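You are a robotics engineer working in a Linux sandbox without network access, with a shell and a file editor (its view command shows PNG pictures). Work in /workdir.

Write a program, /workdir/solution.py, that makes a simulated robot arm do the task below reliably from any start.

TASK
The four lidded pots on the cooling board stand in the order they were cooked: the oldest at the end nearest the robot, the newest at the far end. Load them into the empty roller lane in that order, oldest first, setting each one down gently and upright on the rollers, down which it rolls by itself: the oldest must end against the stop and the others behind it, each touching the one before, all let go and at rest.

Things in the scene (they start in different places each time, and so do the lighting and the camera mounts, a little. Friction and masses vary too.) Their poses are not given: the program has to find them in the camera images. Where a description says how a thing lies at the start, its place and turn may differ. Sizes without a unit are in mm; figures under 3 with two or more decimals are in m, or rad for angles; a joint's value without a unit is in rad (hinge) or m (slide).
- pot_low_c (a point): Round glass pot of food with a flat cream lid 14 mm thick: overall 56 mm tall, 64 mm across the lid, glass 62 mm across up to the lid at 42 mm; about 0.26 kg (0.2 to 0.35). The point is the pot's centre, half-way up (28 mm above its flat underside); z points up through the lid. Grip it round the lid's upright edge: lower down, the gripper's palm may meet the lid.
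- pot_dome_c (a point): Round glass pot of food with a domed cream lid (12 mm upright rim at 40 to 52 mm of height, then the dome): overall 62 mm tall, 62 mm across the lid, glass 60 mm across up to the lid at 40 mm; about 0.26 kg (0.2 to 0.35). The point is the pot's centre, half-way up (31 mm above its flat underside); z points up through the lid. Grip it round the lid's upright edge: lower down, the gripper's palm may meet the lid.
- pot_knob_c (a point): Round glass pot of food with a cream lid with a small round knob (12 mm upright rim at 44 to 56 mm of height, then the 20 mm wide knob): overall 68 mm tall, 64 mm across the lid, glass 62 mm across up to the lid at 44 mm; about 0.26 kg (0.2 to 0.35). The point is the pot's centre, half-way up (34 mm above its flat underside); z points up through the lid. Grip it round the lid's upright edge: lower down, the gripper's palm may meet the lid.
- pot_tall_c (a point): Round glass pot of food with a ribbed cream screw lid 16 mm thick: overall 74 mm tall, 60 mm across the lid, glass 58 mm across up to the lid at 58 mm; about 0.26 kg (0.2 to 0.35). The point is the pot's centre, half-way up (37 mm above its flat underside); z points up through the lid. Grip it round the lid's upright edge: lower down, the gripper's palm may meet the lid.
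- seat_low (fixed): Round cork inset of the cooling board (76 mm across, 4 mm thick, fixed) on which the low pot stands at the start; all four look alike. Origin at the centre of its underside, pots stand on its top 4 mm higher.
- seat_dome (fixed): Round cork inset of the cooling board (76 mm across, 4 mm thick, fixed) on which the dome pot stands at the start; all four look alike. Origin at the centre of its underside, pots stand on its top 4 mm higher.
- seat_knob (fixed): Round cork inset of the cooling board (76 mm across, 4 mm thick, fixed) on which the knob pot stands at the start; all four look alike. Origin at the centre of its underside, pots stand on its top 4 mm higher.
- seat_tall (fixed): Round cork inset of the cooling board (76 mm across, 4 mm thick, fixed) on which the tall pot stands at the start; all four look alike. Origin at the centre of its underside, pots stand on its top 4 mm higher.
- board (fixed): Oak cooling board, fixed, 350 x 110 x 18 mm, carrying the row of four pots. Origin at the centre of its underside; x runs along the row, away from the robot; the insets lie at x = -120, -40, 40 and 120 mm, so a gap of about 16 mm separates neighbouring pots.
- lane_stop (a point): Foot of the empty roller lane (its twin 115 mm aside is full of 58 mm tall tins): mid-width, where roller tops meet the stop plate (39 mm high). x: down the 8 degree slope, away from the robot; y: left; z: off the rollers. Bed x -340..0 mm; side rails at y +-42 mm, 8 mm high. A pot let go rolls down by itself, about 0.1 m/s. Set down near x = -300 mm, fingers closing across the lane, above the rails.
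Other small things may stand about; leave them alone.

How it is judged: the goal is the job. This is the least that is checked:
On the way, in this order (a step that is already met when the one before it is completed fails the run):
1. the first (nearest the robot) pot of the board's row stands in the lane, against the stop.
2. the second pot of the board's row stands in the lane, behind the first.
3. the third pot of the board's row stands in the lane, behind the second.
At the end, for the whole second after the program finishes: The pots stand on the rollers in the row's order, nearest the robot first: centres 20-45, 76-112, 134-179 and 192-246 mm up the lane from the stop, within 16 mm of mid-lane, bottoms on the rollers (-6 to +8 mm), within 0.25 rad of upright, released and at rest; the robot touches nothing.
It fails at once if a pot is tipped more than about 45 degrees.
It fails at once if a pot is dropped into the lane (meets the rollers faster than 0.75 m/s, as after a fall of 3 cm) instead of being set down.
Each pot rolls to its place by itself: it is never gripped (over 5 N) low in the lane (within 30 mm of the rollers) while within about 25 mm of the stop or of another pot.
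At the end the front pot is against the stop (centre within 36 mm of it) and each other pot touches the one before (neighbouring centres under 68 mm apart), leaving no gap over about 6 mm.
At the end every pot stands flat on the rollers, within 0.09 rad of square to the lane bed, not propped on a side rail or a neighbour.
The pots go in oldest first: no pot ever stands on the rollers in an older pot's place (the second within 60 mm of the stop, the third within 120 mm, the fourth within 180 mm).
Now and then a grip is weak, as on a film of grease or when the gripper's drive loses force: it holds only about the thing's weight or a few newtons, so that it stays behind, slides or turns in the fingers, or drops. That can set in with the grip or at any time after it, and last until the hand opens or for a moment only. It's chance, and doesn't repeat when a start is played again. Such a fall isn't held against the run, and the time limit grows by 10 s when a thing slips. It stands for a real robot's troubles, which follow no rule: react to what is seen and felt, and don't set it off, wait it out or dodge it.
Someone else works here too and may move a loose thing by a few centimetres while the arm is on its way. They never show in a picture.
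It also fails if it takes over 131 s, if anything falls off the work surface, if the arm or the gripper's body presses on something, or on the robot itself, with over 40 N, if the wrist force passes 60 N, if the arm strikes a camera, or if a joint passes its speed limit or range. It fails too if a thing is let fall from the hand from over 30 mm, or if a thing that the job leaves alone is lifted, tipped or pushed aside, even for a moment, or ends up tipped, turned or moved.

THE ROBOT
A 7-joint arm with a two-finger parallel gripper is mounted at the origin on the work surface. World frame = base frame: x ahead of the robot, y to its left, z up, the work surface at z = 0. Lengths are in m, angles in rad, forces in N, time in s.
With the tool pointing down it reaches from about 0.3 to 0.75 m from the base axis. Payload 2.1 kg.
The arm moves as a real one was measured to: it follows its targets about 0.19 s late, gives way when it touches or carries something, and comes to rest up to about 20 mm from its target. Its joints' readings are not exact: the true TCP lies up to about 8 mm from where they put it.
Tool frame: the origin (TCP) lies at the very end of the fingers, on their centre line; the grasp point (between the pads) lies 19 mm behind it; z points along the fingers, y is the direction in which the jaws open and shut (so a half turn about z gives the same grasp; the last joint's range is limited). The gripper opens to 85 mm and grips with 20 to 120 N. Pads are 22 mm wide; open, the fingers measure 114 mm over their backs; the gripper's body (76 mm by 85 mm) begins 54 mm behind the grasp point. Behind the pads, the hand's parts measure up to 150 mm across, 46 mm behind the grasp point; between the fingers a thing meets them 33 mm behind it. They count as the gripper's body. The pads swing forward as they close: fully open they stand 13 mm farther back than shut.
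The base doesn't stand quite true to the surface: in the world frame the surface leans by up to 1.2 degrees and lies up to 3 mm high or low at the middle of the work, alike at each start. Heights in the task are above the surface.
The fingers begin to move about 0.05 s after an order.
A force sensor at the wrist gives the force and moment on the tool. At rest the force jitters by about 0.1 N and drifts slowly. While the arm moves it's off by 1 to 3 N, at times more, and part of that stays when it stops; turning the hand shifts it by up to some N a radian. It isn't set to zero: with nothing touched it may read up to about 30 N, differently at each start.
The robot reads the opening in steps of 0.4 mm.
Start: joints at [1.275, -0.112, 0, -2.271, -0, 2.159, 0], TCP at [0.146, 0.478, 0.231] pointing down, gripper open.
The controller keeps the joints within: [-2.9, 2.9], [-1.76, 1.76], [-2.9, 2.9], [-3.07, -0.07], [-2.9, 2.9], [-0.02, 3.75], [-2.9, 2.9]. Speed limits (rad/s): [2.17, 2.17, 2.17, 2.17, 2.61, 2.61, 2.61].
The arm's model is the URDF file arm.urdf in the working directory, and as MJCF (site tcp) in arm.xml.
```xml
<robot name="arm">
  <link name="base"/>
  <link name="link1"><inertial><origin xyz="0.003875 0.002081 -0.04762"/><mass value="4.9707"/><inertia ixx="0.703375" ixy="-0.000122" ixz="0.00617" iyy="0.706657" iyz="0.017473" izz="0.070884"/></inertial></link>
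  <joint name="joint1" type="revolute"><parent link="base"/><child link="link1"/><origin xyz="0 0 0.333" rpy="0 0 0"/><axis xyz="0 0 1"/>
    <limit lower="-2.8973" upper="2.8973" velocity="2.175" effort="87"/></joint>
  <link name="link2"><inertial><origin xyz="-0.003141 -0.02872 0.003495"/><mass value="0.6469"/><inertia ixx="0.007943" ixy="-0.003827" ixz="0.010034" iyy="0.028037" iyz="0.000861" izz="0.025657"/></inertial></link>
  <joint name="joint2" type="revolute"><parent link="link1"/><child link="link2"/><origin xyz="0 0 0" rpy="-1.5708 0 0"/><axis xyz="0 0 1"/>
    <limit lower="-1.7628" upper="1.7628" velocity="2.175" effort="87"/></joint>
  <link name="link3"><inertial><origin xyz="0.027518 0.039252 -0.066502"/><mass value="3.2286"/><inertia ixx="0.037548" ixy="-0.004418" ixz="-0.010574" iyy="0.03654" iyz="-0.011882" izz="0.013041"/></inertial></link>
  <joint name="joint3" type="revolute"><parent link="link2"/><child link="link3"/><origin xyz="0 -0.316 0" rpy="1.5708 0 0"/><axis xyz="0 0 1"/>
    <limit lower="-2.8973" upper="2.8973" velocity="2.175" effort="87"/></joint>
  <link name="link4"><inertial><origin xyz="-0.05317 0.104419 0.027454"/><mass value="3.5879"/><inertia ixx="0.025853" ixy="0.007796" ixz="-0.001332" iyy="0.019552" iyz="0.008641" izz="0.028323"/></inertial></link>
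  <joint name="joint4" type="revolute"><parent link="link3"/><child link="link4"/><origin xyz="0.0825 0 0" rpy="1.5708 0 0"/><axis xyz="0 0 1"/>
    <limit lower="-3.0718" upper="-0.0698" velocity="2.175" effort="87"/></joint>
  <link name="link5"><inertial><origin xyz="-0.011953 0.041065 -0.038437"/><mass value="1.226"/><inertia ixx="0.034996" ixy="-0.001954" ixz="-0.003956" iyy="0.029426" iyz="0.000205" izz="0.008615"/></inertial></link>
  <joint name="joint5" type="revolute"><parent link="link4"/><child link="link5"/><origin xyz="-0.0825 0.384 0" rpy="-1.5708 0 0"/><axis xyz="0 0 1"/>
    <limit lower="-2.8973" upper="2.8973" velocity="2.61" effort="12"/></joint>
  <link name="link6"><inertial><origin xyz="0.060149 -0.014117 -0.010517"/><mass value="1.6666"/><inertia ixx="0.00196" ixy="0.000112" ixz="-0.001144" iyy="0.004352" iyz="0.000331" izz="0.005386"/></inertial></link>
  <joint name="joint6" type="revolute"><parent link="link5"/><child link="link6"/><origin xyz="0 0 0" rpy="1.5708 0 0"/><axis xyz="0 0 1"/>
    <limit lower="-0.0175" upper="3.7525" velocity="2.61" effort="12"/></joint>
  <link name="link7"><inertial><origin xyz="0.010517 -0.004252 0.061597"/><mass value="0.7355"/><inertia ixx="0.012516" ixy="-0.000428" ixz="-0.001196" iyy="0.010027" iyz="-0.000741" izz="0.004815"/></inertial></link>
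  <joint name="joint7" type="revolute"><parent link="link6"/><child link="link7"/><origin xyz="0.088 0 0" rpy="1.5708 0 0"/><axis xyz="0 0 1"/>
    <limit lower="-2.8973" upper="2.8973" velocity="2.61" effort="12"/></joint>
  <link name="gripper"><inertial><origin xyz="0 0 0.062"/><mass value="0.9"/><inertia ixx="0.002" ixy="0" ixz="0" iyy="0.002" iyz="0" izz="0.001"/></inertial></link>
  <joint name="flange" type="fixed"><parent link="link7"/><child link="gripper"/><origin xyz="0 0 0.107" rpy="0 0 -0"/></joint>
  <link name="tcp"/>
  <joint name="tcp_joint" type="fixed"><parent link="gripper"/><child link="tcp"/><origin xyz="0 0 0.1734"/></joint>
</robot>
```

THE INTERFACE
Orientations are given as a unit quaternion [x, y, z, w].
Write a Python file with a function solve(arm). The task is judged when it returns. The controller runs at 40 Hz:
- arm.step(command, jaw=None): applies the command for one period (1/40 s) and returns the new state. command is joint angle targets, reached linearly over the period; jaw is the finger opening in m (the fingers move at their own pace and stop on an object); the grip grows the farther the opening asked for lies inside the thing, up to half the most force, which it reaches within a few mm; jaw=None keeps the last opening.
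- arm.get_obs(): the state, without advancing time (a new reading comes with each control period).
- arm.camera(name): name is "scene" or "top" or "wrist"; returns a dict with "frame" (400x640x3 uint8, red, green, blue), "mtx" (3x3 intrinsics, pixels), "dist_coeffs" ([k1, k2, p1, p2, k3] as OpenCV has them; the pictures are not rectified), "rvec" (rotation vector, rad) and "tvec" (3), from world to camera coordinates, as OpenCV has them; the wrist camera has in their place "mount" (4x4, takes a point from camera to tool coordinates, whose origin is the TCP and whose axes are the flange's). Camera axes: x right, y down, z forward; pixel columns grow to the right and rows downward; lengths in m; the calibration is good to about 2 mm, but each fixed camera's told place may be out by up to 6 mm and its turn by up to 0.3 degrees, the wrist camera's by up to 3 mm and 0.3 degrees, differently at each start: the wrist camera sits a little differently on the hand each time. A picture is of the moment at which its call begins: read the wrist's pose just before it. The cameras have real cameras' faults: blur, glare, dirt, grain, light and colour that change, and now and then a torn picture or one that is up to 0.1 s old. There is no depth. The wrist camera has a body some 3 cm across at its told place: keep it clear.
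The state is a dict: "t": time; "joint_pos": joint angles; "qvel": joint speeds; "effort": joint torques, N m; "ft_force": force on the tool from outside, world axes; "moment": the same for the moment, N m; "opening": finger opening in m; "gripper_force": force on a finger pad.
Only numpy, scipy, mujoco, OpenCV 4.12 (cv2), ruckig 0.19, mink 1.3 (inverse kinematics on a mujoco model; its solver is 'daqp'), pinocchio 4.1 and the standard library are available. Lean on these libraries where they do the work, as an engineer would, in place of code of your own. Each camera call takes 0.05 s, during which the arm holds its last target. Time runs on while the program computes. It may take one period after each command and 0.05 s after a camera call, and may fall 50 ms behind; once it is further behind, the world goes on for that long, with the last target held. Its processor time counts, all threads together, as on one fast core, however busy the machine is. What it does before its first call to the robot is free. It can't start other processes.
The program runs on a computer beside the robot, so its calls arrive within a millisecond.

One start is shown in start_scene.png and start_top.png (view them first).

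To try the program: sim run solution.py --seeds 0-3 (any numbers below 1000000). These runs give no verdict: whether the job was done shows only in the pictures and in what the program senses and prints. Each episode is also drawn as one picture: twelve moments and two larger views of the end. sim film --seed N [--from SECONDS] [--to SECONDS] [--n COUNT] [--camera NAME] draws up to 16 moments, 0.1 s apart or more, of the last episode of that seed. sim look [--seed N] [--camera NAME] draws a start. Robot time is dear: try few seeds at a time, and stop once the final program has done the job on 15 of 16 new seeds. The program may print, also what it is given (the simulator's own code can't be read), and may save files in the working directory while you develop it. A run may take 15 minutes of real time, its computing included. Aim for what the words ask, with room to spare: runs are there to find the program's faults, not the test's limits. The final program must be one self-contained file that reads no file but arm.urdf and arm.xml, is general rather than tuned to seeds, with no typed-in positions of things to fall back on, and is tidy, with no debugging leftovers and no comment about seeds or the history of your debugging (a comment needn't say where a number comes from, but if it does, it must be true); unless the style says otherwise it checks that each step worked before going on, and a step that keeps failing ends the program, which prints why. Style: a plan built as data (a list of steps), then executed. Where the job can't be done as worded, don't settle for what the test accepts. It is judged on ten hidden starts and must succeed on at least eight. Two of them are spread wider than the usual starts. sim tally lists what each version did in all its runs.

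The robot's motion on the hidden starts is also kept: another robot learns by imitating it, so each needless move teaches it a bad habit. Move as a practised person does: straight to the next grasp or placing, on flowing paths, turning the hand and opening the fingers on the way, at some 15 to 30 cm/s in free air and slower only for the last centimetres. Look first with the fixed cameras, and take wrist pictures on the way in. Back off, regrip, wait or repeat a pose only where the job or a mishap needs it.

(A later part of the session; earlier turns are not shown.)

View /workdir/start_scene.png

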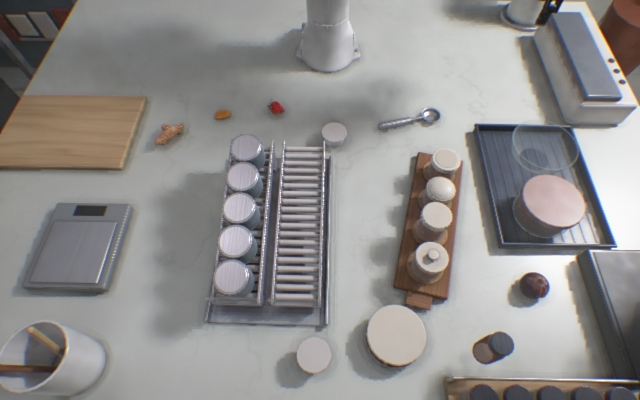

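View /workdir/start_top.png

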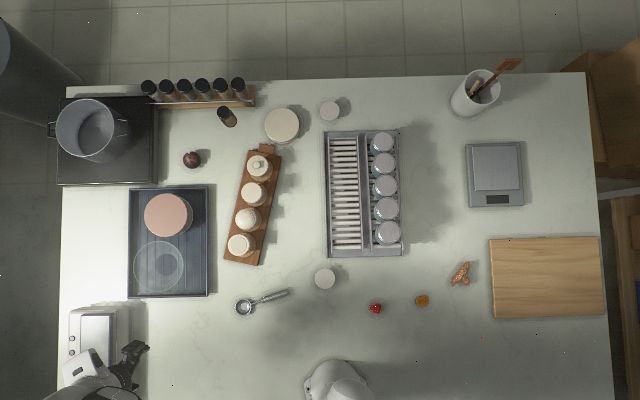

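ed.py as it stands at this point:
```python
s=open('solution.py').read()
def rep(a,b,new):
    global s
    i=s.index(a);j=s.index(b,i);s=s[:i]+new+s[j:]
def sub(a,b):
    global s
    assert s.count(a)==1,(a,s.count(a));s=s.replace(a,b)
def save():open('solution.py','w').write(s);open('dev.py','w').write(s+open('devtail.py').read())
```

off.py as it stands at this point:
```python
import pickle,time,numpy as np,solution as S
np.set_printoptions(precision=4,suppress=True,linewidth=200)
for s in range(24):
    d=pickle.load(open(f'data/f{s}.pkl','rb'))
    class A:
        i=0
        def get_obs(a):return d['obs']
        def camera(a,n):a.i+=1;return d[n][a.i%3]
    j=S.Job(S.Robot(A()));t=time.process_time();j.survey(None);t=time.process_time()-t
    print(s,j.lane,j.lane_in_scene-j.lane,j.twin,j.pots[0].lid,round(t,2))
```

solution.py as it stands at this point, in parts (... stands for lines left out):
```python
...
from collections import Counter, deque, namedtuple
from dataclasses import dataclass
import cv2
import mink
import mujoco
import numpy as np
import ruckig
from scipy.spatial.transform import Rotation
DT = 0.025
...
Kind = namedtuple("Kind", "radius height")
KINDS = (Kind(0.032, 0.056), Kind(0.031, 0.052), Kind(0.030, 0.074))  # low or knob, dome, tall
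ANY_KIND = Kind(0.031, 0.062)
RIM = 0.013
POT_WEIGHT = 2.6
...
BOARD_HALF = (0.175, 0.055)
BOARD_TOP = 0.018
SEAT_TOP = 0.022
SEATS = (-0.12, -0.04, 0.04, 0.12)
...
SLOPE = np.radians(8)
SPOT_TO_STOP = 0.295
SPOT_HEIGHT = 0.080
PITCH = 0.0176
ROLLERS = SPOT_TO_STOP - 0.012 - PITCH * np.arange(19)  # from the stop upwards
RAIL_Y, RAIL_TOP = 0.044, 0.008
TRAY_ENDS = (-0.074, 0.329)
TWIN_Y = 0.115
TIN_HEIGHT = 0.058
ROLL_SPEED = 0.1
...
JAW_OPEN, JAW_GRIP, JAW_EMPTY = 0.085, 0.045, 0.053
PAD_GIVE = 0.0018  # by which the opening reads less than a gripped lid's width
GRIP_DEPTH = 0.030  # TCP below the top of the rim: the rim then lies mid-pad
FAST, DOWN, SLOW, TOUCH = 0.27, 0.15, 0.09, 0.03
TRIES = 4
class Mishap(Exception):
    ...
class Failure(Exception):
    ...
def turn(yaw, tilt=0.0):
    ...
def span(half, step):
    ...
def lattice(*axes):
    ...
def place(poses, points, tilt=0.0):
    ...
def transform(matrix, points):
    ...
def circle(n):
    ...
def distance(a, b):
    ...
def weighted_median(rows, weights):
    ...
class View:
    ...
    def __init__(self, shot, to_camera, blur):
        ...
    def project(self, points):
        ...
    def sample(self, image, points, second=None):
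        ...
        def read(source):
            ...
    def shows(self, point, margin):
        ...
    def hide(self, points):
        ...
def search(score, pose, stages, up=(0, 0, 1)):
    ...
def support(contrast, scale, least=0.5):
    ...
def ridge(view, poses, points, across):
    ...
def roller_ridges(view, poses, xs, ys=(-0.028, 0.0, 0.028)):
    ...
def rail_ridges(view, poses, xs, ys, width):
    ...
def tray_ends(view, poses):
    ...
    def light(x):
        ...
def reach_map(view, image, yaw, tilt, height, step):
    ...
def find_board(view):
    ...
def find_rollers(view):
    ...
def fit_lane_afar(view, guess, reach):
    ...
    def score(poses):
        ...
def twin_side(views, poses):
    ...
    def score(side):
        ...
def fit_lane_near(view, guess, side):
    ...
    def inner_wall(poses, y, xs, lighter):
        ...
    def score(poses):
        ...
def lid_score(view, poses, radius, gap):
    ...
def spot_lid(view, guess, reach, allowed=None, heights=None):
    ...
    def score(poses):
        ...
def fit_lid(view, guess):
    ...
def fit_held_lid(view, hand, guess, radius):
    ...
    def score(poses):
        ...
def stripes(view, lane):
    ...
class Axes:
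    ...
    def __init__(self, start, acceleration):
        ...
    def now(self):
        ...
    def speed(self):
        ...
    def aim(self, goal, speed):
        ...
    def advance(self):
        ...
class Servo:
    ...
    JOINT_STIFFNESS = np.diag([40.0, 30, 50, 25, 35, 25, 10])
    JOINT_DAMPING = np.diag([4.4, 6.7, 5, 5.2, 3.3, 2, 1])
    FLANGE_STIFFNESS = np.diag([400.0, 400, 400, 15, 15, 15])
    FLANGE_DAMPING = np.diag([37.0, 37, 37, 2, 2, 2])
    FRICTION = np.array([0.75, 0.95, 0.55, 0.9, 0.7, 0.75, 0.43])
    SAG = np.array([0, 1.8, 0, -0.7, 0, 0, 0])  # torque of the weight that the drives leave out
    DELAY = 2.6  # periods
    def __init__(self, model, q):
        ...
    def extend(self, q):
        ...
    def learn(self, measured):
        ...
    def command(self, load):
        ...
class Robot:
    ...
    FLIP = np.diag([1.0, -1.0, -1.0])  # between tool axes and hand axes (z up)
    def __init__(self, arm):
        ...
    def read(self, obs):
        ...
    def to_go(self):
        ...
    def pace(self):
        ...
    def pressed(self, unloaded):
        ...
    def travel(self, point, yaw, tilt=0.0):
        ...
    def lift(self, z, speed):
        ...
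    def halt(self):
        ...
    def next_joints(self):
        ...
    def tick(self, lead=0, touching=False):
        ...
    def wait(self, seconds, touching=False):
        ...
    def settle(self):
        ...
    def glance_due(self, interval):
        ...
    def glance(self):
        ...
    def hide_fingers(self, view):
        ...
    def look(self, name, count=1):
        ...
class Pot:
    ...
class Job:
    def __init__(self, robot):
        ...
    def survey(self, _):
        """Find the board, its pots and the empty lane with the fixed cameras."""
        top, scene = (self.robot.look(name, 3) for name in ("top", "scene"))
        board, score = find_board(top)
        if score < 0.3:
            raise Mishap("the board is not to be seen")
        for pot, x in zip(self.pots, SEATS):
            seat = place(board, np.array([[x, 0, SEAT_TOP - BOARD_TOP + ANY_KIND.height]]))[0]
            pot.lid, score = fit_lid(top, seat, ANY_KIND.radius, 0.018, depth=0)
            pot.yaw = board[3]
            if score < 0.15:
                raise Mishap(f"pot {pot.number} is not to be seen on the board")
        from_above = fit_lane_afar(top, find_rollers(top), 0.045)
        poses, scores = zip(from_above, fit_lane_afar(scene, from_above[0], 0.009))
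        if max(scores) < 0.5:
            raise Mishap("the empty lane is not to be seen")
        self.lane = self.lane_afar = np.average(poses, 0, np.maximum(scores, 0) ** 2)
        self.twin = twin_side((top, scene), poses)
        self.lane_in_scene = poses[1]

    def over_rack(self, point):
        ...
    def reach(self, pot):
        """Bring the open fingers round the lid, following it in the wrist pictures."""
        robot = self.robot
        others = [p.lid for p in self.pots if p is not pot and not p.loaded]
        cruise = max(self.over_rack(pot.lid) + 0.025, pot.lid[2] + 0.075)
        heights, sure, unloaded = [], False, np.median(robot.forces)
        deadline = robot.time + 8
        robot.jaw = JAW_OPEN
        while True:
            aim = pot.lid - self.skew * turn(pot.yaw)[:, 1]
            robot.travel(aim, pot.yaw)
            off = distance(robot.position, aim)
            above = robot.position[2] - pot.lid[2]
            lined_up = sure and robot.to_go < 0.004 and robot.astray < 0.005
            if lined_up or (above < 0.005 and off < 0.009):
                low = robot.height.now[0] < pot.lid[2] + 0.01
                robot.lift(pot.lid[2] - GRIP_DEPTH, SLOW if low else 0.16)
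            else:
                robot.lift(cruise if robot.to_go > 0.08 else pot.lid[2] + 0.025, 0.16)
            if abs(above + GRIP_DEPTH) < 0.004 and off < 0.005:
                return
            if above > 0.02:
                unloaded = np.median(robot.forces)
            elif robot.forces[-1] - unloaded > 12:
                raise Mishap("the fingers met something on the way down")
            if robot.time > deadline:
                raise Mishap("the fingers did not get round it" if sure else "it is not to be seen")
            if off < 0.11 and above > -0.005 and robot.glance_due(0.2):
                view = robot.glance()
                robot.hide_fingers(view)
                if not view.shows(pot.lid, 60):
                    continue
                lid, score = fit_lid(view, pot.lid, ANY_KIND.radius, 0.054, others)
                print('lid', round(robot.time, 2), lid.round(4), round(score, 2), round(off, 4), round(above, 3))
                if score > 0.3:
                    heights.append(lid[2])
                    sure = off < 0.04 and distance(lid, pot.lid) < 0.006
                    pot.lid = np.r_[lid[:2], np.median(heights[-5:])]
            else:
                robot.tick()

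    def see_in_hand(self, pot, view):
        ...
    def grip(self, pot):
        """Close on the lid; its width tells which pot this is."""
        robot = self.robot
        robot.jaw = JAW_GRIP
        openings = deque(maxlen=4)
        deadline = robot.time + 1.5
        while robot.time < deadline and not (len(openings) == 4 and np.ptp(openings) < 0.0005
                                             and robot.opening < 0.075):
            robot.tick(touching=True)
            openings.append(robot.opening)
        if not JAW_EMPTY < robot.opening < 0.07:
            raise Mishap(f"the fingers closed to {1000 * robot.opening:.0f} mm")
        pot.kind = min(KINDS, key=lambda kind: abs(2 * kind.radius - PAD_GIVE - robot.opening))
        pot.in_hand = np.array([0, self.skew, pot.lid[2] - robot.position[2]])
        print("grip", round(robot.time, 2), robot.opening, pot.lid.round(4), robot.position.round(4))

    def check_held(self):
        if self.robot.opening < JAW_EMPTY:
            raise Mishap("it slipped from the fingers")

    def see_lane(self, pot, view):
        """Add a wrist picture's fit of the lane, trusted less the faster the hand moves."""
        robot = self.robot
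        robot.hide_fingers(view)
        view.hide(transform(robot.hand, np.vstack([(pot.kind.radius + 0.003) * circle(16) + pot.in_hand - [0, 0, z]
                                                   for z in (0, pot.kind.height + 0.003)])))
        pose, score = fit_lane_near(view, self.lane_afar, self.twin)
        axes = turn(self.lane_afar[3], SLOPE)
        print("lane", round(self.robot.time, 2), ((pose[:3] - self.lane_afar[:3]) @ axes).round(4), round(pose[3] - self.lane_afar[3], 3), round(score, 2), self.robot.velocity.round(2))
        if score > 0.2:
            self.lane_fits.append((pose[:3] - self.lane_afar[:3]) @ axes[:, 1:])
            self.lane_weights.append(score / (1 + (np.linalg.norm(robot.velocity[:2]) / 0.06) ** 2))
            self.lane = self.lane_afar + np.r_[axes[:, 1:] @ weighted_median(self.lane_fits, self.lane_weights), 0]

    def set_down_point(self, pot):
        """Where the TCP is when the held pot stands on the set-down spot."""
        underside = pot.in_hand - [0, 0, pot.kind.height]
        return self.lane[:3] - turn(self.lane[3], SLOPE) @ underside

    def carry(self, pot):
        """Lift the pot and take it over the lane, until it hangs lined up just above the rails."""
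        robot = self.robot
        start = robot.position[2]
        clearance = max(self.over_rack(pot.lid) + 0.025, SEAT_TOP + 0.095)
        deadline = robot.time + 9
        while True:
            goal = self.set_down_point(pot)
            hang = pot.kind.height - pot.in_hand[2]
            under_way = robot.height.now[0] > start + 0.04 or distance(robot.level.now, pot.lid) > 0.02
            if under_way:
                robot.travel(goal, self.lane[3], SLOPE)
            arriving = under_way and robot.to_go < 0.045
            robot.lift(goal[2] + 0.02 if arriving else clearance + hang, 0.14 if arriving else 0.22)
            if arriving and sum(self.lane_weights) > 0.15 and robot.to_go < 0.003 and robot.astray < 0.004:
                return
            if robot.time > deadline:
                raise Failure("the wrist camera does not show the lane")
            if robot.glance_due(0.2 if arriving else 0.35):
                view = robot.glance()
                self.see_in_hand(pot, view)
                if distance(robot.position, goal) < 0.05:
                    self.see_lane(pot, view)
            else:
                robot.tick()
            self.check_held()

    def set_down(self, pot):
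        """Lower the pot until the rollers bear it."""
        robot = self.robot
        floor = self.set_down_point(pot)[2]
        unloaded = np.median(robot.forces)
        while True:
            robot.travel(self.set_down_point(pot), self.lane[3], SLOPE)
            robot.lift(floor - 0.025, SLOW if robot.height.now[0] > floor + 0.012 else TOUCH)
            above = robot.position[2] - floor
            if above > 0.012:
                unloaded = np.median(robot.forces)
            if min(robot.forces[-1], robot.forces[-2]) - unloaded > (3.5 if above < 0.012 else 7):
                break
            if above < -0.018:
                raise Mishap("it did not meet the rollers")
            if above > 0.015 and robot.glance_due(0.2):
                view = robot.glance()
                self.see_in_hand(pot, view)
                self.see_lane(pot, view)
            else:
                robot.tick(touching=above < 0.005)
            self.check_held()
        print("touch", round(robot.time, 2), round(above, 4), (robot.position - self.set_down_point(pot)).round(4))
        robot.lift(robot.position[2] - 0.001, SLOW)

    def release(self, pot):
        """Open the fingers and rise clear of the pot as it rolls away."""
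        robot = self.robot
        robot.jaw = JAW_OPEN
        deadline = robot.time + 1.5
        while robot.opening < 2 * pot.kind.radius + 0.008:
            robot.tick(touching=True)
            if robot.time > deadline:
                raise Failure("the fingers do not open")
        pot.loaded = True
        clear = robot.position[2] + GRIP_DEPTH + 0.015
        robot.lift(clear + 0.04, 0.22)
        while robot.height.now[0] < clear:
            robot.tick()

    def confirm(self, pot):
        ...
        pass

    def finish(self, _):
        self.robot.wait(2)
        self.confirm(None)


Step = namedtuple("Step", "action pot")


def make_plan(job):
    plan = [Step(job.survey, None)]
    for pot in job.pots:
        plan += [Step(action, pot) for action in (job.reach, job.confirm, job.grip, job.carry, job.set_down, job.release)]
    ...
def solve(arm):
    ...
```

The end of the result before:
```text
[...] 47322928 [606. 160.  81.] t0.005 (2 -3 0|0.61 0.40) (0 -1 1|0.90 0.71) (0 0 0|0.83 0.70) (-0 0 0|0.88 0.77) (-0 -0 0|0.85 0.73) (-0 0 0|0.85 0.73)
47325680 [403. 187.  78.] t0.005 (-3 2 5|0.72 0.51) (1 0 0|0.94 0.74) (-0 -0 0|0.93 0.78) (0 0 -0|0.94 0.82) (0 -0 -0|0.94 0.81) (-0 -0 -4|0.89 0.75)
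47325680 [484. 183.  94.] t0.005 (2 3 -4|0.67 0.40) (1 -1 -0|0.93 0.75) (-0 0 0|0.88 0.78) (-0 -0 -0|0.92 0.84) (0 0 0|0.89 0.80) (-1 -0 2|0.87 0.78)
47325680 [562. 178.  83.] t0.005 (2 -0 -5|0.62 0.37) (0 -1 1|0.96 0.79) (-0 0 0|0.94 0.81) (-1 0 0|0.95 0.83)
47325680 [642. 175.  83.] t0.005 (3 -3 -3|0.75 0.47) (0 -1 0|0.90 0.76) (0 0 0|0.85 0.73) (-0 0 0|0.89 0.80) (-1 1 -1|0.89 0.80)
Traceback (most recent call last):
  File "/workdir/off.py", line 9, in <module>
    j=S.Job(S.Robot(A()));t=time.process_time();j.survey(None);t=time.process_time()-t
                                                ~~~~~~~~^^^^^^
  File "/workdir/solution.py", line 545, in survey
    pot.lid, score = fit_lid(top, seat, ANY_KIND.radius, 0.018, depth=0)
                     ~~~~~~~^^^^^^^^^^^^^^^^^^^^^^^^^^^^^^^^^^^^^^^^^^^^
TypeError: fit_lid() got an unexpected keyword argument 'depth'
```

```bash
cd /workdir; grep -n "^class \|^def " solution.py | tail -12; grep -rl "roomiest_yaw" /tmp/bash_jobs.$UID/ 2>/dev/null; ls /tmp/bash_jobs.$UID/$(ls -t /tmp/bash_jobs.$UID | sed -n 3p)
```

```text
270:def lid_score(view, poses, radius, gap):
287:def spot_lid(view, guess, reach, allowed=None, heights=None):
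296:def fit_lid(view, guess):
306:def fit_held_lid(view, hand, guess, radius):
320:def stripes(view, lane):
328:class Axes:
360:class Servo:
400:class Robot:
520:class Pot:
530:class Job:
732:def make_plan(job):
739:def solve(arm):
3c86933eaf68
```

```bash
cd /workdir; head -518 solution.py > head.txt; tail -4 head.txt; cat > job.txt <<'E'
@dataclass(eq=False)
class Pot:
    number: int
    lid: np.ndarray = None  # centre of the top of its rim
    yaw: float = 0.0  # of the hand that grips it
    seen_from: float = 0.0  # the wrist camera's height above the lid when it was measured
    kind: Kind = ANY_KIND
    in_hand: np.ndarray = None  # the lid's centre in hand axes, while it is held
    loaded_at: float = None  # when it was let go in the lane


class Job:
    def __init__(self, robot):
        self.robot = robot
        self.pots = [Pot(n + 1) for n in range(len(SEATS))]
        self.lane_fits, self.lane_weights = [], []
        self.skew = 0.0  # how far off the jaws' middle the wrist camera sees a gripped lid

    # What is where

    def survey(self, _):
        """Find the board, its pots and the empty lane with the fixed cameras."""
        top, scene = (self.robot.look(name, 3) for name in ("top", "scene"))
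        board, score = find_board(top)
        if score < 0.3:
            raise Mishap("the board is not to be seen")
        for pot, x in zip(self.pots, SEATS):
            seat = place(board, np.array([[x, 0, SEAT_TOP - BOARD_TOP + ANY_KIND.height]]))[0]
            pot.lid, score = spot_lid(top, seat, 0.016)
            pot.yaw = board[3]
            if score < 0.2:
                raise Mishap(f"pot {pot.number} is not to be seen on the board")
        from_above = fit_lane_afar(top, find_rollers(top), 0.045)
        poses, scores = zip(from_above, fit_lane_afar(scene, from_above[0], 0.009))
        if max(scores) < 0.5:
            raise Mishap("the empty lane is not to be seen")
        self.lane = self.lane_afar = np.average(poses, 0, np.maximum(scores, 0) ** 2)
        self.twin = twin_side((top, scene), poses)
        self.lane_in_scene, self.bare = poses[1], stripes(scene, poses[1])
        self.board, self.first_look = board, top

    def from_lane(self, points):
        """Level coordinates of points: down the lane from the spot, and towards the tins."""
        return (np.asarray(points)[..., :2] - self.lane[:2]) @ turn(self.lane[3])[:2, :2] * (1, self.twin)

    def rack_top(self, point):
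        """Height of the part of the rack that lies between the point and the set-down spot."""
        return self.lane[2] + (TIN_HEIGHT + 0.005 if self.from_lane(point)[1] > RAIL_Y else RAIL_TOP + 0.01)

    def other_lids(self, pot):
        return [other.lid for other in self.pots if other.number > pot.number]

    def clear_of(self, things):
        """A test for places where a pot can stand: not on the tins, nor on any of the things."""
        def allowed(poses):
            along, aside = self.from_lane(poses).T
            free = (np.abs(aside - TWIN_Y) > RAIL_Y) | (along < TRAY_ENDS[0]) | (along > TRAY_ENDS[1])
            for thing in things:
                free &= distance(poses, thing) > 0.045
            return free
        return allowed

    def see_lid(self, pot, view):
        """The pot's lid in a wrist picture, or None; it is sought afar too, as it may have been moved."""
        self.robot.hide_fingers(view)
        near, near_score = spot_lid(view, pot.lid, 0.008)
        far, far_score = spot_lid(view, pot.lid, 0.06, self.clear_of(self.other_lids(pot)))
        lid, score = fit_lid(view, far if far_score > near_score + 0.05 else near)
        print("lid", round(self.robot.time, 2), lid.round(4), round(score, 2), round(near_score, 2), round(far_score, 2), self.robot.position.round(3))
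        return lid if score > 0.3 else None

    def see_in_hand(self, pot, view):
        """Follow the held lid, which may slide in the fingers."""
        lid, score = fit_held_lid(view, self.robot.hand, pot.in_hand, pot.kind.radius)
        print("hand", round(self.robot.time, 2), lid.round(4), round(score, 2), round(pot.in_hand[2], 4), round(self.robot.arm.get_obs()["gripper_force"]), round(self.robot.opening, 4))
        if score > 0.7:
            if abs(lid[2] - pot.in_hand[2]) > 0.003:
                pot.in_hand[2] = lid[2]
            if abs(lid[1] - self.skew) > 0.001:
                pot.in_hand[1] = self.skew = lid[1]

    def see_lane(self, pot, view):
        """Add a wrist picture's fit of the lane, trusted less the faster the hand moves."""
        robot = self.robot
        robot.hide_fingers(view)
        rim = (pot.kind.radius + 0.003) * circle(16) + pot.in_hand
        view.hide(transform(robot.hand, np.vstack([rim, rim - [0, 0, pot.kind.height + 0.003]])))
        pose, score = fit_lane_near(view, self.lane_afar, self.twin)
        across = turn(self.lane_afar[3], SLOPE)[:, 1:]
        print("lane", round(robot.time, 2), ((pose[:3] - self.lane_afar[:3]) @ across).round(4), round(pose[3] - self.lane_afar[3], 3), round(score, 2), round(robot.pace, 2))
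        if score > 0.25:
            self.lane_fits.append((pose[:3] - self.lane_afar[:3]) @ across)
            self.lane_weights.append(1 / (1 + (robot.pace / 0.08) ** 2))
            self.lane = self.lane_afar + np.r_[across @ weighted_median(self.lane_fits, self.lane_weights), 0]

    def lane_is_known(self):
        """Whether at least two wrist pictures, taken slowly enough, agree on where mid-lane is."""
        if len(self.lane_fits) < 2:
            return False
        middle = weighted_median(self.lane_fits, self.lane_weights)[0]
        agreeing = [w for fit, w in zip(self.lane_fits, self.lane_weights) if abs(fit[0] - middle) < 0.003]
        return len(agreeing) > 1 and sum(agreeing) > 1

    def has_arrived(self, pot):
        """Whether the pots up to this one hide the rollers from the stop on, and no others."""
        view = self.robot.look("scene")
        row_end = SPOT_TO_STOP - sum(2 * p.kind.radius for p in self.pots[:pot.number])
        eye = (view.eye - self.lane_in_scene[:3]) @ turn(self.lane_in_scene[3], SLOPE)
        hidden_end = row_end - pot.kind.height * (eye[0] - row_end) / (eye[2] - pot.kind.height)
        telling = self.bare > 0.4 * np.median(self.bare)
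        showing = stripes(view, self.lane_in_scene) > 0.45 * self.bare
        under = telling & (ROLLERS > row_end) & (ROLLERS < SPOT_TO_STOP - 2 * PITCH)
        beyond = telling & (ROLLERS < hidden_end - 1.5 * PITCH) & (ROLLERS > hidden_end - 4.5 * PITCH)
        print("arr", round(self.robot.time - pot.loaded_at, 2), "".join("-" if not t else "|" if s else "o" for t, s in zip(telling, showing)), "".join("u" if u else "b" if b else "." for u, b in zip(under, beyond)))
        return showing[under].sum() < 2 and (~showing[beyond]).sum() < 2

    def set_down_point(self, pot):
        """Where the TCP is when the held pot stands on the set-down spot."""
        return self.lane[:3] - turn(self.lane[3], SLOPE) @ (pot.in_hand - [0, 0, pot.kind.height])

    def check_held(self):
        if self.robot.opening < JAW_EMPTY:
            raise Mishap("it slipped from the fingers")

    # The steps

    def reach(self, pot):
        """Come over the lid and on down round it, following it in the wrist pictures."""
        robot = self.robot
        cruise = max(self.rack_top(pot.lid) + 0.025, pot.lid[2] + 0.075)
        deadline = robot.time + 7
        sightings, sure, sinking, unloaded = [], False, False, np.median(robot.forces)
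        robot.jaw = JAW_OPEN
        while True:
            aim = pot.lid - self.skew * turn(pot.yaw)[:, 1]
            robot.travel(aim, pot.yaw)
            off, above = distance(robot.position, aim), robot.position[2] - pot.lid[2]
            sinking = sure and (sinking or robot.to_go < 0.01)
            if sinking:
                robot.lift(pot.lid[2] - GRIP_DEPTH, DOWN if above > 0.01 else SLOW)
            else:
                robot.lift(cruise if robot.to_go > 0.09 else pot.lid[2] + 0.025, DOWN)
            if sinking and above < 0.004 - GRIP_DEPTH and off < 0.005:
                return
            if above > 0.015:
                unloaded = np.median(robot.forces)
            elif robot.pressed(unloaded) > 10:
                raise Mishap("the fingers met something on the way down")
            if robot.time > deadline:
                raise Mishap("the fingers did not get round it" if sure else "it is not to be seen")
            if off > 0.11 or above < 0.015 or not robot.glance_due(0.17):
                robot.tick()
                continue
            view = robot.glance()
            lid = self.see_lid(pot, view) if view.shows(pot.lid, 60) else None
            if lid is not None:
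                agreeing = [s for s in sightings[-2:] if distance(s, lid) < 0.005]
                sure = bool(agreeing) and off < 0.04
                sightings.append(np.r_[lid, view.eye[2] - lid[2]])
                x, y, z, pot.seen_from = np.median(agreeing + sightings[-1:], 0)
                pot.lid = np.array([x, y, z])

    def grip(self, pot):
        """Close on the lid, softly for the last millimetres; its width tells which pot this is."""
        robot = self.robot
        for jaw in np.r_[[0.067] * 4, np.arange(0.066, 0.053, -0.0015), [JAW_GRIP] * 4]:
            robot.jaw = jaw
            robot.tick(touching=True)
        if not JAW_EMPTY < robot.opening < 0.067:
            raise Mishap(f"the fingers closed to {1000 * robot.opening:.0f} mm")
        pot.kind = min(KINDS, key=lambda kind: abs(2 * kind.radius - PAD_GIVE - robot.opening))
        height = pot.lid[2] - pot.seen_from * (pot.kind.radius / ANY_KIND.radius - 1)
        pot.in_hand = np.array([0, self.skew, height - robot.position[2]])
        print("grip", round(robot.time, 2), round(robot.opening, 4), pot.lid.round(4), (robot.position - pot.lid).round(4), round(height - pot.kind.height, 4))

    def confirm(self, pot):
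        """See that the pot has rolled to its place, giving it more time if it needs it."""
        while not self.has_arrived(pot):
            if self.robot.time > pot.loaded_at + 8:
                raise Failure(f"pot {pot.number} has not rolled to its place")
            self.robot.wait(0.25, touching=True)

    def carry(self, pot):
        """Lift the pot and take it over the lane, until it is lined up above the rails."""
        robot = self.robot
        start, clearance = robot.position[2], max(self.rack_top(pot.lid) + 0.025, SEAT_TOP + 0.095)
        deadline = robot.time + 8
        under_way = arriving = False
        robot.load = POT_WEIGHT
        while True:
            goal = self.set_down_point(pot)
            cruise = max(clearance + pot.kind.height - pot.in_hand[2], start + 0.02)
            under_way = under_way or robot.position[2] > min(start + 0.035, cruise - 0.01)
            if under_way:
                robot.travel(goal, self.lane[3], SLOPE)
                arriving = arriving or robot.to_go < 0.045
            if arriving:
                robot.lift(goal[2] + 0.022, DOWN)
            else:
                robot.lift(cruise, 0.22)
            if arriving and robot.to_go < 0.004 and self.lane_is_known():
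                return
            if robot.time > deadline:
                raise Failure("the wrist camera does not show the lane")
            near = distance(robot.position, goal) < 0.06
            if under_way and robot.glance_due(0.17 if near and not self.lane_is_known() else 0.4):
                view = robot.glance()
                self.see_in_hand(pot, view)
                if near:
                    self.see_lane(pot, view)
            else:
                robot.tick()
            self.check_held()

    def set_down(self, pot):
        """Lower the pot until the rollers bear it."""
        robot = self.robot
        floor = self.set_down_point(pot)
        robot.travel(floor, self.lane[3], SLOPE)
        unloaded = np.median(robot.forces)
        deadline = robot.time + 4
        while True:
            above = robot.position[2] - floor[2]
            braking = 0.008 + 0.15 * abs(robot.height.speed[0])
            robot.lift(floor[2] - 0.04, DOWN if robot.height.now[0] - floor[2] > braking else TOUCH)
            if above > 0.008:
                unloaded = np.median(robot.forces)
            if robot.pressed(unloaded) > (3.5 if above < 0.008 else 6):
                break
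            if above < -0.025 or robot.time > deadline:
                raise Failure(f"pot {pot.number} does not meet the rollers")
            robot.tick(touching=above < 0.003)
            self.check_held()
        print("touch", round(robot.time, 2), (robot.position - floor).round(4))
        robot.load = 0.0
        robot.lift(robot.position[2], SLOW)

    def release(self, pot):
        """Open the fingers and rise clear of the pot as it rolls away."""
        robot = self.robot
        robot.jaw = JAW_OPEN
        deadline = robot.time + 1.5
        while robot.opening < 2 * pot.kind.radius + 0.004:
            robot.tick(touching=True)
            if robot.time > deadline:
                raise Failure("the fingers do not open")
        clear = robot.position[2] + pot.in_hand[2] + 0.012
        pot.in_hand, pot.loaded_at = None, robot.time
        robot.lift(clear + 0.04, 0.22)
        while robot.height.now[0] < clear:
            robot.tick()

    def let_rest(self, pot):
        """Stand by for as long as the pot takes to roll to its place."""
        way = SPOT_TO_STOP + pot.kind.radius - sum(2 * p.kind.radius for p in self.pots[:pot.number])
        self.robot.wait(pot.loaded_at + 0.8 + way / ROLL_SPEED - self.robot.time)

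    # After a mishap

    def recover(self, pot):
        """Open the hand, rise, and find the pot again."""
        robot = self.robot
        held, where = pot.in_hand is not None, robot.position.copy()
        robot.halt()
        robot.jaw, robot.load, pot.in_hand = JAW_OPEN, 0.0, None
        robot.lift(max(robot.height.goal[0], pot.lid[2] + 0.045), DOWN)
        robot.settle()
        if held and distance(where, pot.lid) < 0.02:
            return
        if not held:
            where = pot.lid
        elif abs(self.from_lane(where)[1]) < RAIL_Y:
            pot.loaded_at = robot.time
            try:
                self.let_rest(pot)
                return self.confirm(pot)
            except Failure:
                pot.loaded_at = None
        self.search_for(pot, where)

    def search_for(self, pot, where):
        """Look from above for a pot that stands somewhere near the place, and choose how to grip it."""
        robot = self.robot
        level = np.r_[where[:2], BOARD_TOP + ANY_KIND.height]
        things = self.other_lids(pot)
        seats = place(self.board, lattice(SEATS, [0], [0]))
        bystander, score = spot_lid(self.first_look, level - [0, 0, BOARD_TOP], 0.16, self.clear_of(seats))
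        if score > 0.3 and abs(self.from_lane(bystander)[1]) > 2 * RAIL_Y:
            things.append(bystander)
        robot.lift(0.21, DOWN)
        robot.travel(where - 0.01 * turn(pot.yaw)[:, 0], pot.yaw)
        robot.settle()
        for _ in range(TRIES):
            view = robot.glance()
            robot.hide_fingers(view)
            rough, _ = spot_lid(view, level + [0, 0, 0.02], 0.11, self.clear_of(things), (0.04, 0.02))
            lid, score = fit_lid(view, rough)
            print("search", round(robot.time, 2), lid.round(4), round(score, 2), bystander, len(things))
            if score > 0.3:
                pot.lid, pot.yaw = lid, self.roomiest_yaw(lid, things, pot.yaw)
                return
            robot.wait(0.3)
        raise Failure(f"pot {pot.number} stands upright nowhere near where it was lost")

    def roomiest_yaw(self, lid, things, usual):
        """The least turn of the hand that leaves the open fingers room beside the things and the rack."""
        if abs(self.from_lane(lid)[1]) < RAIL_Y:
            return self.lane[3]

        def room(yaw):
            fingers = place(np.r_[lid, yaw], lattice((-0.012, 0.012), (-0.058, -0.042, 0.042, 0.058), [0]))
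            along, aside = self.from_lane(fingers).T
            to_rack = np.max([TRAY_ENDS[0] - along, along - TRAY_ENDS[1],
                              -RAIL_Y - aside, aside - TWIN_Y - RAIL_Y], 0)
            gaps = [to_rack.min()] + [distance(fingers, thing).min() - ANY_KIND.radius for thing in things]
            return min(0.015, *gaps) - 0.002 * abs(yaw - usual)
        return max(usual + np.radians(span(90, 15)), key=room)


Step = namedtuple("Step", "action pot")


def make_plan(job):
    plan = [Step(job.survey, None)]
    for before, pot in zip([None] + job.pots, job.pots):
        plan += [Step(job.reach, pot), Step(job.grip, pot)]
        if before:
            plan.append(Step(job.confirm, before))
        plan += [Step(job.carry, pot), Step(job.set_down, pot), Step(job.release, pot)]
    return plan + [Step(job.let_rest, job.pots[-1]), Step(job.confirm, job.pots[-1])]


def execute(job, plan):
    """Run the steps in turn; after a mishap, take up the same pot again from its first step."""
    mishaps = Counter()
    index = 0
    while index < len(plan):
        action, pot = plan[index]
        try:
            action(pot)
            index += 1
        except Mishap as mishap:
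            subject = f"pot {pot.number}" if pot else "survey"
            print(f"{job.robot.time:.1f} s, {subject}: {mishap}")
            mishaps[subject] += 1
            if mishaps[subject] == TRIES:
                raise Failure(f"{subject} went wrong {TRIES} times: {mishap}") from None
            if pot:
                job.recover(pot)
                landed = pot.loaded_at is not None
                index = plan.index(Step(job.release, pot)) + 1 if landed else plan.index(Step(job.reach, pot))


def solve(arm):
    job = Job(Robot(arm))
    try:
        execute(job, make_plan(job))
        print("All four pots are in the lane.")
    except Failure as failure:
        print(f"Stopped: {failure}")
        job.robot.halt()
        job.robot.wait(0.5, touching=True)
E
cat head.txt job.txt > solution.py; python -c "from ed import *; save()"; python off.py | awk '{print $NF}' | xargs; sim run dev.py --seeds 0-3 > o.txt; awk '/^seed 1:/{p=1} /^seed 2:/{p=0} p' o.txt;  grep -E "^seed|peaks|grip|touch|Stop|data/|Error|arr|pot|search" o.txt
```

```text


# ---------------------------------------------------------------- the job

0.3 0.32 0.34 0.31 0.32 0.33 0.33 0.32 0.32 0.33 0.32 0.31 0.31 0.31 0.31 0.32 0.32 0.32 0.32 0.31 0.31 0.3 0.3 0.3
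seed 1: ran (31.82 s, 0.25 s of it while the program computed)
  peaks (forces smoothed over 0.04 s; joint_speed as a share of its limit): {'wrist_N': 27.47, 'joint_speed': 0.43}
  printed:
    lid 1.41 [0.3649 0.2687 0.059 ] 0.28 0.44 0.44 [0.288 0.346 0.161]
    lid 1.66 [0.3802 0.2481 0.087 ] 0.58 0.36 0.83 [0.335 0.3   0.159]
    lid 1.91 [0.3716 0.2645 0.086 ] 0.76 0.46 0.95 [0.362 0.271 0.123]
    lid 2.16 [0.3722 0.2639 0.087 ] 0.69 0.94 0.94 [0.375 0.252 0.107]
    lid 2.41 [0.3718 0.2643 0.0855] 0.77 0.95 0.95 [0.374 0.256 0.112]
    lid 2.66 [0.3718 0.2648 0.085 ] 0.76 0.95 0.95 [0.371 0.266 0.099]
    grip 3.28 0.062 [0.3718 0.2643 0.0855] [-0.0009  0.0012 -0.0316] 0.0242
    hand 3.81 [ 0.     -0.002   0.0253] 0.87 0.0263 66 0.062
    hand 4.28 [ 0.     -0.002   0.0253] 0.84 0.0263 66 0.062
    hand 4.76 [ 0.     -0.002   0.0253] 0.83 0.0263 66 0.062
    hand 5.26 [ 0.     -0.002   0.0253] 0.8 0.0263 66 0.062
    hand 5.51 [ 0.     -0.002   0.0263] 0.84 0.0263 66 0.062
    lane 5.51 [-0.012  0.003] -0.025 0.45 0.07
    hand 5.76 [ 0.     -0.002   0.0253] 0.81 0.0263 66 0.062
    lane 5.76 [-0.011   0.0026] -0.02 0.45 0.04
    touch 6.28 [ 0.0062 -0.     -0.0046]
    lid 8.28 [0.4546 0.2642 0.093 ] 0.46 0.38 0.6 [0.427 0.183 0.159]
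    lid 8.53 [0.4554 0.266  0.084 ] 0.75 0.94 0.94 [0.436 0.249 0.152]
    lid 8.78 [0.4552 0.2668 0.0825] 0.75 0.88 0.88 [0.444 0.278 0.117]
    lid 9.03 [0.4546 0.267  0.083 ] 0.79 0.92 0.92 [0.452 0.269 0.112]
    lid 9.28 [0.4547 0.2668 0.083 ] 0.79 0.92 0.92 [0.456 0.268 0.095]
    grip 9.91 0.062 [0.4547 0.2668 0.083 ] [ 0.0001  0.0014 -0.0311] 0.0214
    arr 3.55 -oooo||||||||||||-| ..u...bbb..........
    hand 10.43 [ 0.     -0.0025  0.0286] 0.91 0.0256 66 0.062
    hand 10.91 [ 0.     -0.002   0.0306] 0.89 0.0256 66 0.062
    hand 11.41 [ 0.     -0.002   0.0306] 0.89 0.0306 66 0.062
    hand 11.91 [ 0.     -0.002   0.0286] 0.9 0.0306 66 0.062
    touch 12.63 [ 0.0064  0.002  -0.0016]
    lid 14.73 [0.5137 0.2634 0.108 ] 0.37 0.22 0.5 [0.489 0.198 0.159]
    lid 14.98 [0.533  0.2763 0.08  ] 0.6 0.72 0.72 [0.508 0.261 0.152]
    lid 15.23 [0.5345 0.2766 0.076 ] 0.67 0.81 0.81 [0.511 0.289 0.125]
    lid 15.48 [0.5331 0.2775 0.076 ] 0.67 0.88 0.88 [0.532 0.278 0.101]
    grip 16.33 0.0602 [0.5331 0.2766 0.076 ] [-0.0002  0.0017 -0.0322] 0.024
    arr 3.62 -oooooooo||||||||-| ..uuuuu...bbb......
    hand 16.86 [ 0.     -0.002   0.0352] 0.92 0.0322 65 0.0602
    hand 17.36 [ 0.     -0.002   0.0342] 0.94 0.0352 65 0.0602
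    hand 17.86 [ 0.     -0.002   0.0342] 0.93 0.0352 65 0.0602
    hand 18.36 [ 0.     -0.002   0.0332] 0.93 0.0352 65 0.0602
    touch 19.11 [ 0.0015  0.0017 -0.0036]
    lid 21.38 [0.6396 0.2996 0.063 ] 0.36 0.17 0.54 [0.559 0.224 0.159]
    lid 21.63 [0.6221 0.2959 0.087 ] 0.39 0.48 0.5 [0.591 0.283 0.153]
    lid 21.88 [0.617 0.291 0.089] 0.7 0.81 0.81 [0.626 0.306 0.114]
    lid 22.13 [0.6156 0.2915 0.09  ] 0.71 0.83 0.83 [0.63  0.3   0.109]
    lid 22.38 [0.6191 0.2918 0.0865] 0.56 0.72 0.72 [0.615 0.293 0.111]
    grip 23.11 0.0587 [0.617  0.2915 0.089 ] [-0.0011  0.0023 -0.0308] 0.0204
    arr 3.95 -oooooooooooo||||-| ..uuuuuuuuu...bbb..
    hand 23.63 [ 0.     -0.006   0.0392] 0.62 0.0362 0 0.0536
    23.7 s, pot 4: it slipped from the fingers
    lid 24.31 [0.6195 0.2912 0.086 ] 0.66 0.84 0.84 [0.61  0.286 0.159]
    lid 24.56 [0.6194 0.2907 0.085 ] 0.65 0.84 0.84 [0.615 0.289 0.156]
    lid 24.81 [0.6182 0.2909 0.0885] 0.63 0.79 0.79 [0.62  0.292 0.119]
    grip 25.71 0.0584 [0.6194 0.2909 0.086 ] [ 0.0006  0.0023 -0.0278] 0.0189
    arr 6.55 -oooooooooooo||||-| ..uuuuuuuuu...bbb..
    hand 26.26 [ 0.     -0.0025  0.0377] 0.83 0.0347 65 0.0584
    hand 26.73 [ 0.     -0.002   0.0377] 0.85 0.0377 65 0.0584
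    hand 27.23 [ 0.     -0.0025  0.0377] 0.86 0.0377 65 0.0584
    hand 27.73 [ 0.     -0.0025  0.0377] 0.78 0.0377 65 0.0584
    hand 28.23 [ 0.     -0.0025  0.0377] 0.77 0.0377 65 0.0584
    lane 28.23 [-0.011  0.003] 0.005 0.68 0.14
    touch 28.73 [ 0.0061  0.0004 -0.0061]
    arr 1.6 -oooooooooooooooo-| ..uuuuuuuuuuuu....b
    All four pots are in the lane.
    data/r51603184.pkl
seed 0: ran (31.84 s, 0.22 s of it while the program computed)
  peaks (forces smoothed over 0.04 s; joint_speed as a share of its limit): {'wrist_N': 12.53, 'joint_speed': 0.31}
    grip 3.32 0.0584 [0.4398 0.2248 0.095 ] [-0.0004  0.0002 -0.032 ] 0.0268
    touch 7.12 [ 0.0014  0.0008 -0.0032]
    grip 10.62 0.0617 [0.516 0.205 0.087] [ 0.0003 -0.0015 -0.0273] 0.0241
    arr 3.45 --ooo|||||||||||--- ..u..bbb...........
    touch 14.44 [ 0.0029  0.0004 -0.001 ]
    grip 18.09 0.062 [0.5937 0.1883 0.084 ] [-0.0003 -0.0017 -0.0311] 0.0222
    arr 3.57 --ooooooo|||||||--- ..uuuuu..bbb.......
    touch 21.72 [ 0.0028  0.0016 -0.0021]
    grip 25.22 0.0602 [0.6748 0.1678 0.075 ] [ 0.0005 -0.0008 -0.0281] 0.023
    arr 3.43 --ooooooooooo|||--- ..uuuuuuuu...bbb...
    touch 28.77 [ 0.0017  0.0018 -0.0006]
    arr 1.6 --oooooooooooooo--- ..uuuuuuuuuuuu.....
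    All four pots are in the lane.
    data/r51604866.pkl
seed 1: ran (31.82 s, 0.25 s of it while the program computed)
  peaks (forces smoothed over 0.04 s; joint_speed as a share of its limit): {'wrist_N': 27.47, 'joint_speed': 0.43}
    grip 3.28 0.062 [0.3718 0.2643 0.0855] [-0.0009  0.0012 -0.0316] 0.0242
    touch 6.28 [ 0.0062 -0.     -0.0046]
    grip 9.91 0.062 [0.4547 0.2668 0.083 ] [ 0.0001  0.0014 -0.0311] 0.0214
    arr 3.55 -oooo||||||||||||-| ..u...bbb..........
    touch 12.63 [ 0.0064  0.002  -0.0016]
    grip 16.33 0.0602 [0.5331 0.2766 0.076 ] [-0.0002  0.0017 -0.0322] 0.024
    arr 3.62 -oooooooo||||||||-| ..uuuuu...bbb......
    touch 19.11 [ 0.0015  0.0017 -0.0036]
    grip 23.11 0.0587 [0.617  0.2915 0.089 ] [-0.0011  0.0023 -0.0308] 0.0204
    arr 3.95 -oooooooooooo||||-| ..uuuuuuuuu...bbb..
    23.7 s, pot 4: it slipped from the fingers
    grip 25.71 0.0584 [0.6194 0.2909 0.086 ] [ 0.0006  0.0023 -0.0278] 0.0189
    arr 6.55 -oooooooooooo||||-| ..uuuuuuuuu...bbb..
    touch 28.73 [ 0.0061  0.0004 -0.0061]
    arr 1.6 -oooooooooooooooo-| ..uuuuuuuuuuuu....b
    All four pots are in the lane.
    data/r51603184.pkl
seed 2: ran (30.93 s, 0.21 s of it while the program computed)
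  peaks (forces smoothed over 0.04 s; joint_speed as a share of its limit): {'wrist_N': 20.66, 'joint_speed': 0.34}
    grip 3.26 0.0587 [0.3753 0.2084 0.0925] [ 0.      0.0004 -0.0309] 0.0241
    touch 6.88 [ 0.0047 -0.0002 -0.0001]
    grip 10.36 0.062 [0.4535 0.1937 0.082 ] [ 0.0011 -0.0016 -0.0282] 0.0189
    arr 3.43 oooo||||||||||||--- ..u...bbb..........
    touch 14.13 [ 0.0024  0.0007 -0.004 ]
    grip 17.63 0.0602 [0.5305 0.1751 0.074 ] [ 0.     -0.0007 -0.0297] 0.022
    arr 3.42 oooooooo||||||||--- ..uuuuu...bbb......
    touch 20.58 [0.0009 0.0016 0.0065]
    grip 24.13 0.062 [0.6065 0.1582 0.0815] [ 0.0006 -0.0009 -0.0282] 0.0183
    arr 3.47 oooooooooooo|o||--- ..uuuuuuuu...bbb...
    touch 27.81 [ 0.0021  0.001  -0.0034]
    arr 1.62 oooooooooooooooo--- ..uuuuuuuuuuuu.....
    All four pots are in the lane.
    data/r51605334.pkl
seed 3: ran (29.14 s, 0.22 s of it while the program computed)
  peaks (forces smoothed over 0.04 s; joint_speed as a share of its limit): {'wrist_N': 24.59, 'joint_speed': 0.35}
    grip 3.34 0.0602 [0.4029 0.1872 0.077 ] [-0.0008  0.0006 -0.0317] 0.025
    touch 6.14 [ 0.0035  0.0008 -0.0025]
    grip 9.44 0.0584 [0.484  0.1835 0.093 ] [ 0.0004 -0.0008 -0.0306] 0.0242
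    arr 3.22 oooo|||||||||||oo-- ..u...bbb..........
    10.0 s, pot 2: it slipped from the fingers
    grip 11.79 0.0584 [0.4845 0.1815 0.093 ] [ 0.0009  0.0009 -0.0279] 0.0255
    arr 5.57 oooo|||||||||||oo-- ..u...bbb..........
    touch 14.24 [0.0061 0.0017 0.0014]
    grip 17.54 0.062 [0.5613 0.1783 0.084 ] [ 0.0002 -0.0006 -0.0317] 0.0222
    arr 3.25 oooooooo||||||||o-- ..uuuuu...bbb......
    touch 20.02 [ 0.0052  0.0009 -0.0021]
    grip 23.44 0.062 [0.6417 0.1745 0.083 ] [ 0.0001 -0.0004 -0.0309] 0.0214
    arr 3.35 oooooooooooooo||o-- ..uuuuuuuu...bbb...
    touch 26.02 [0.0068 0.0013 0.0006]
    arr 1.62 oooooooooooooooo|-- ..uuuuuuuuuuuu.....
    All four pots are in the lane.
    data/r51604611.pkl
seed 0 drawn, picture: /workdir/pics/film_37_0.png
seed 1 drawn, picture: /workdir/pics/film_37_1.png
seed 2 drawn, picture: /workdir/pics/film_37_2.png
seed 3 drawn, picture: /workdir/pics/film_37_3.png
```

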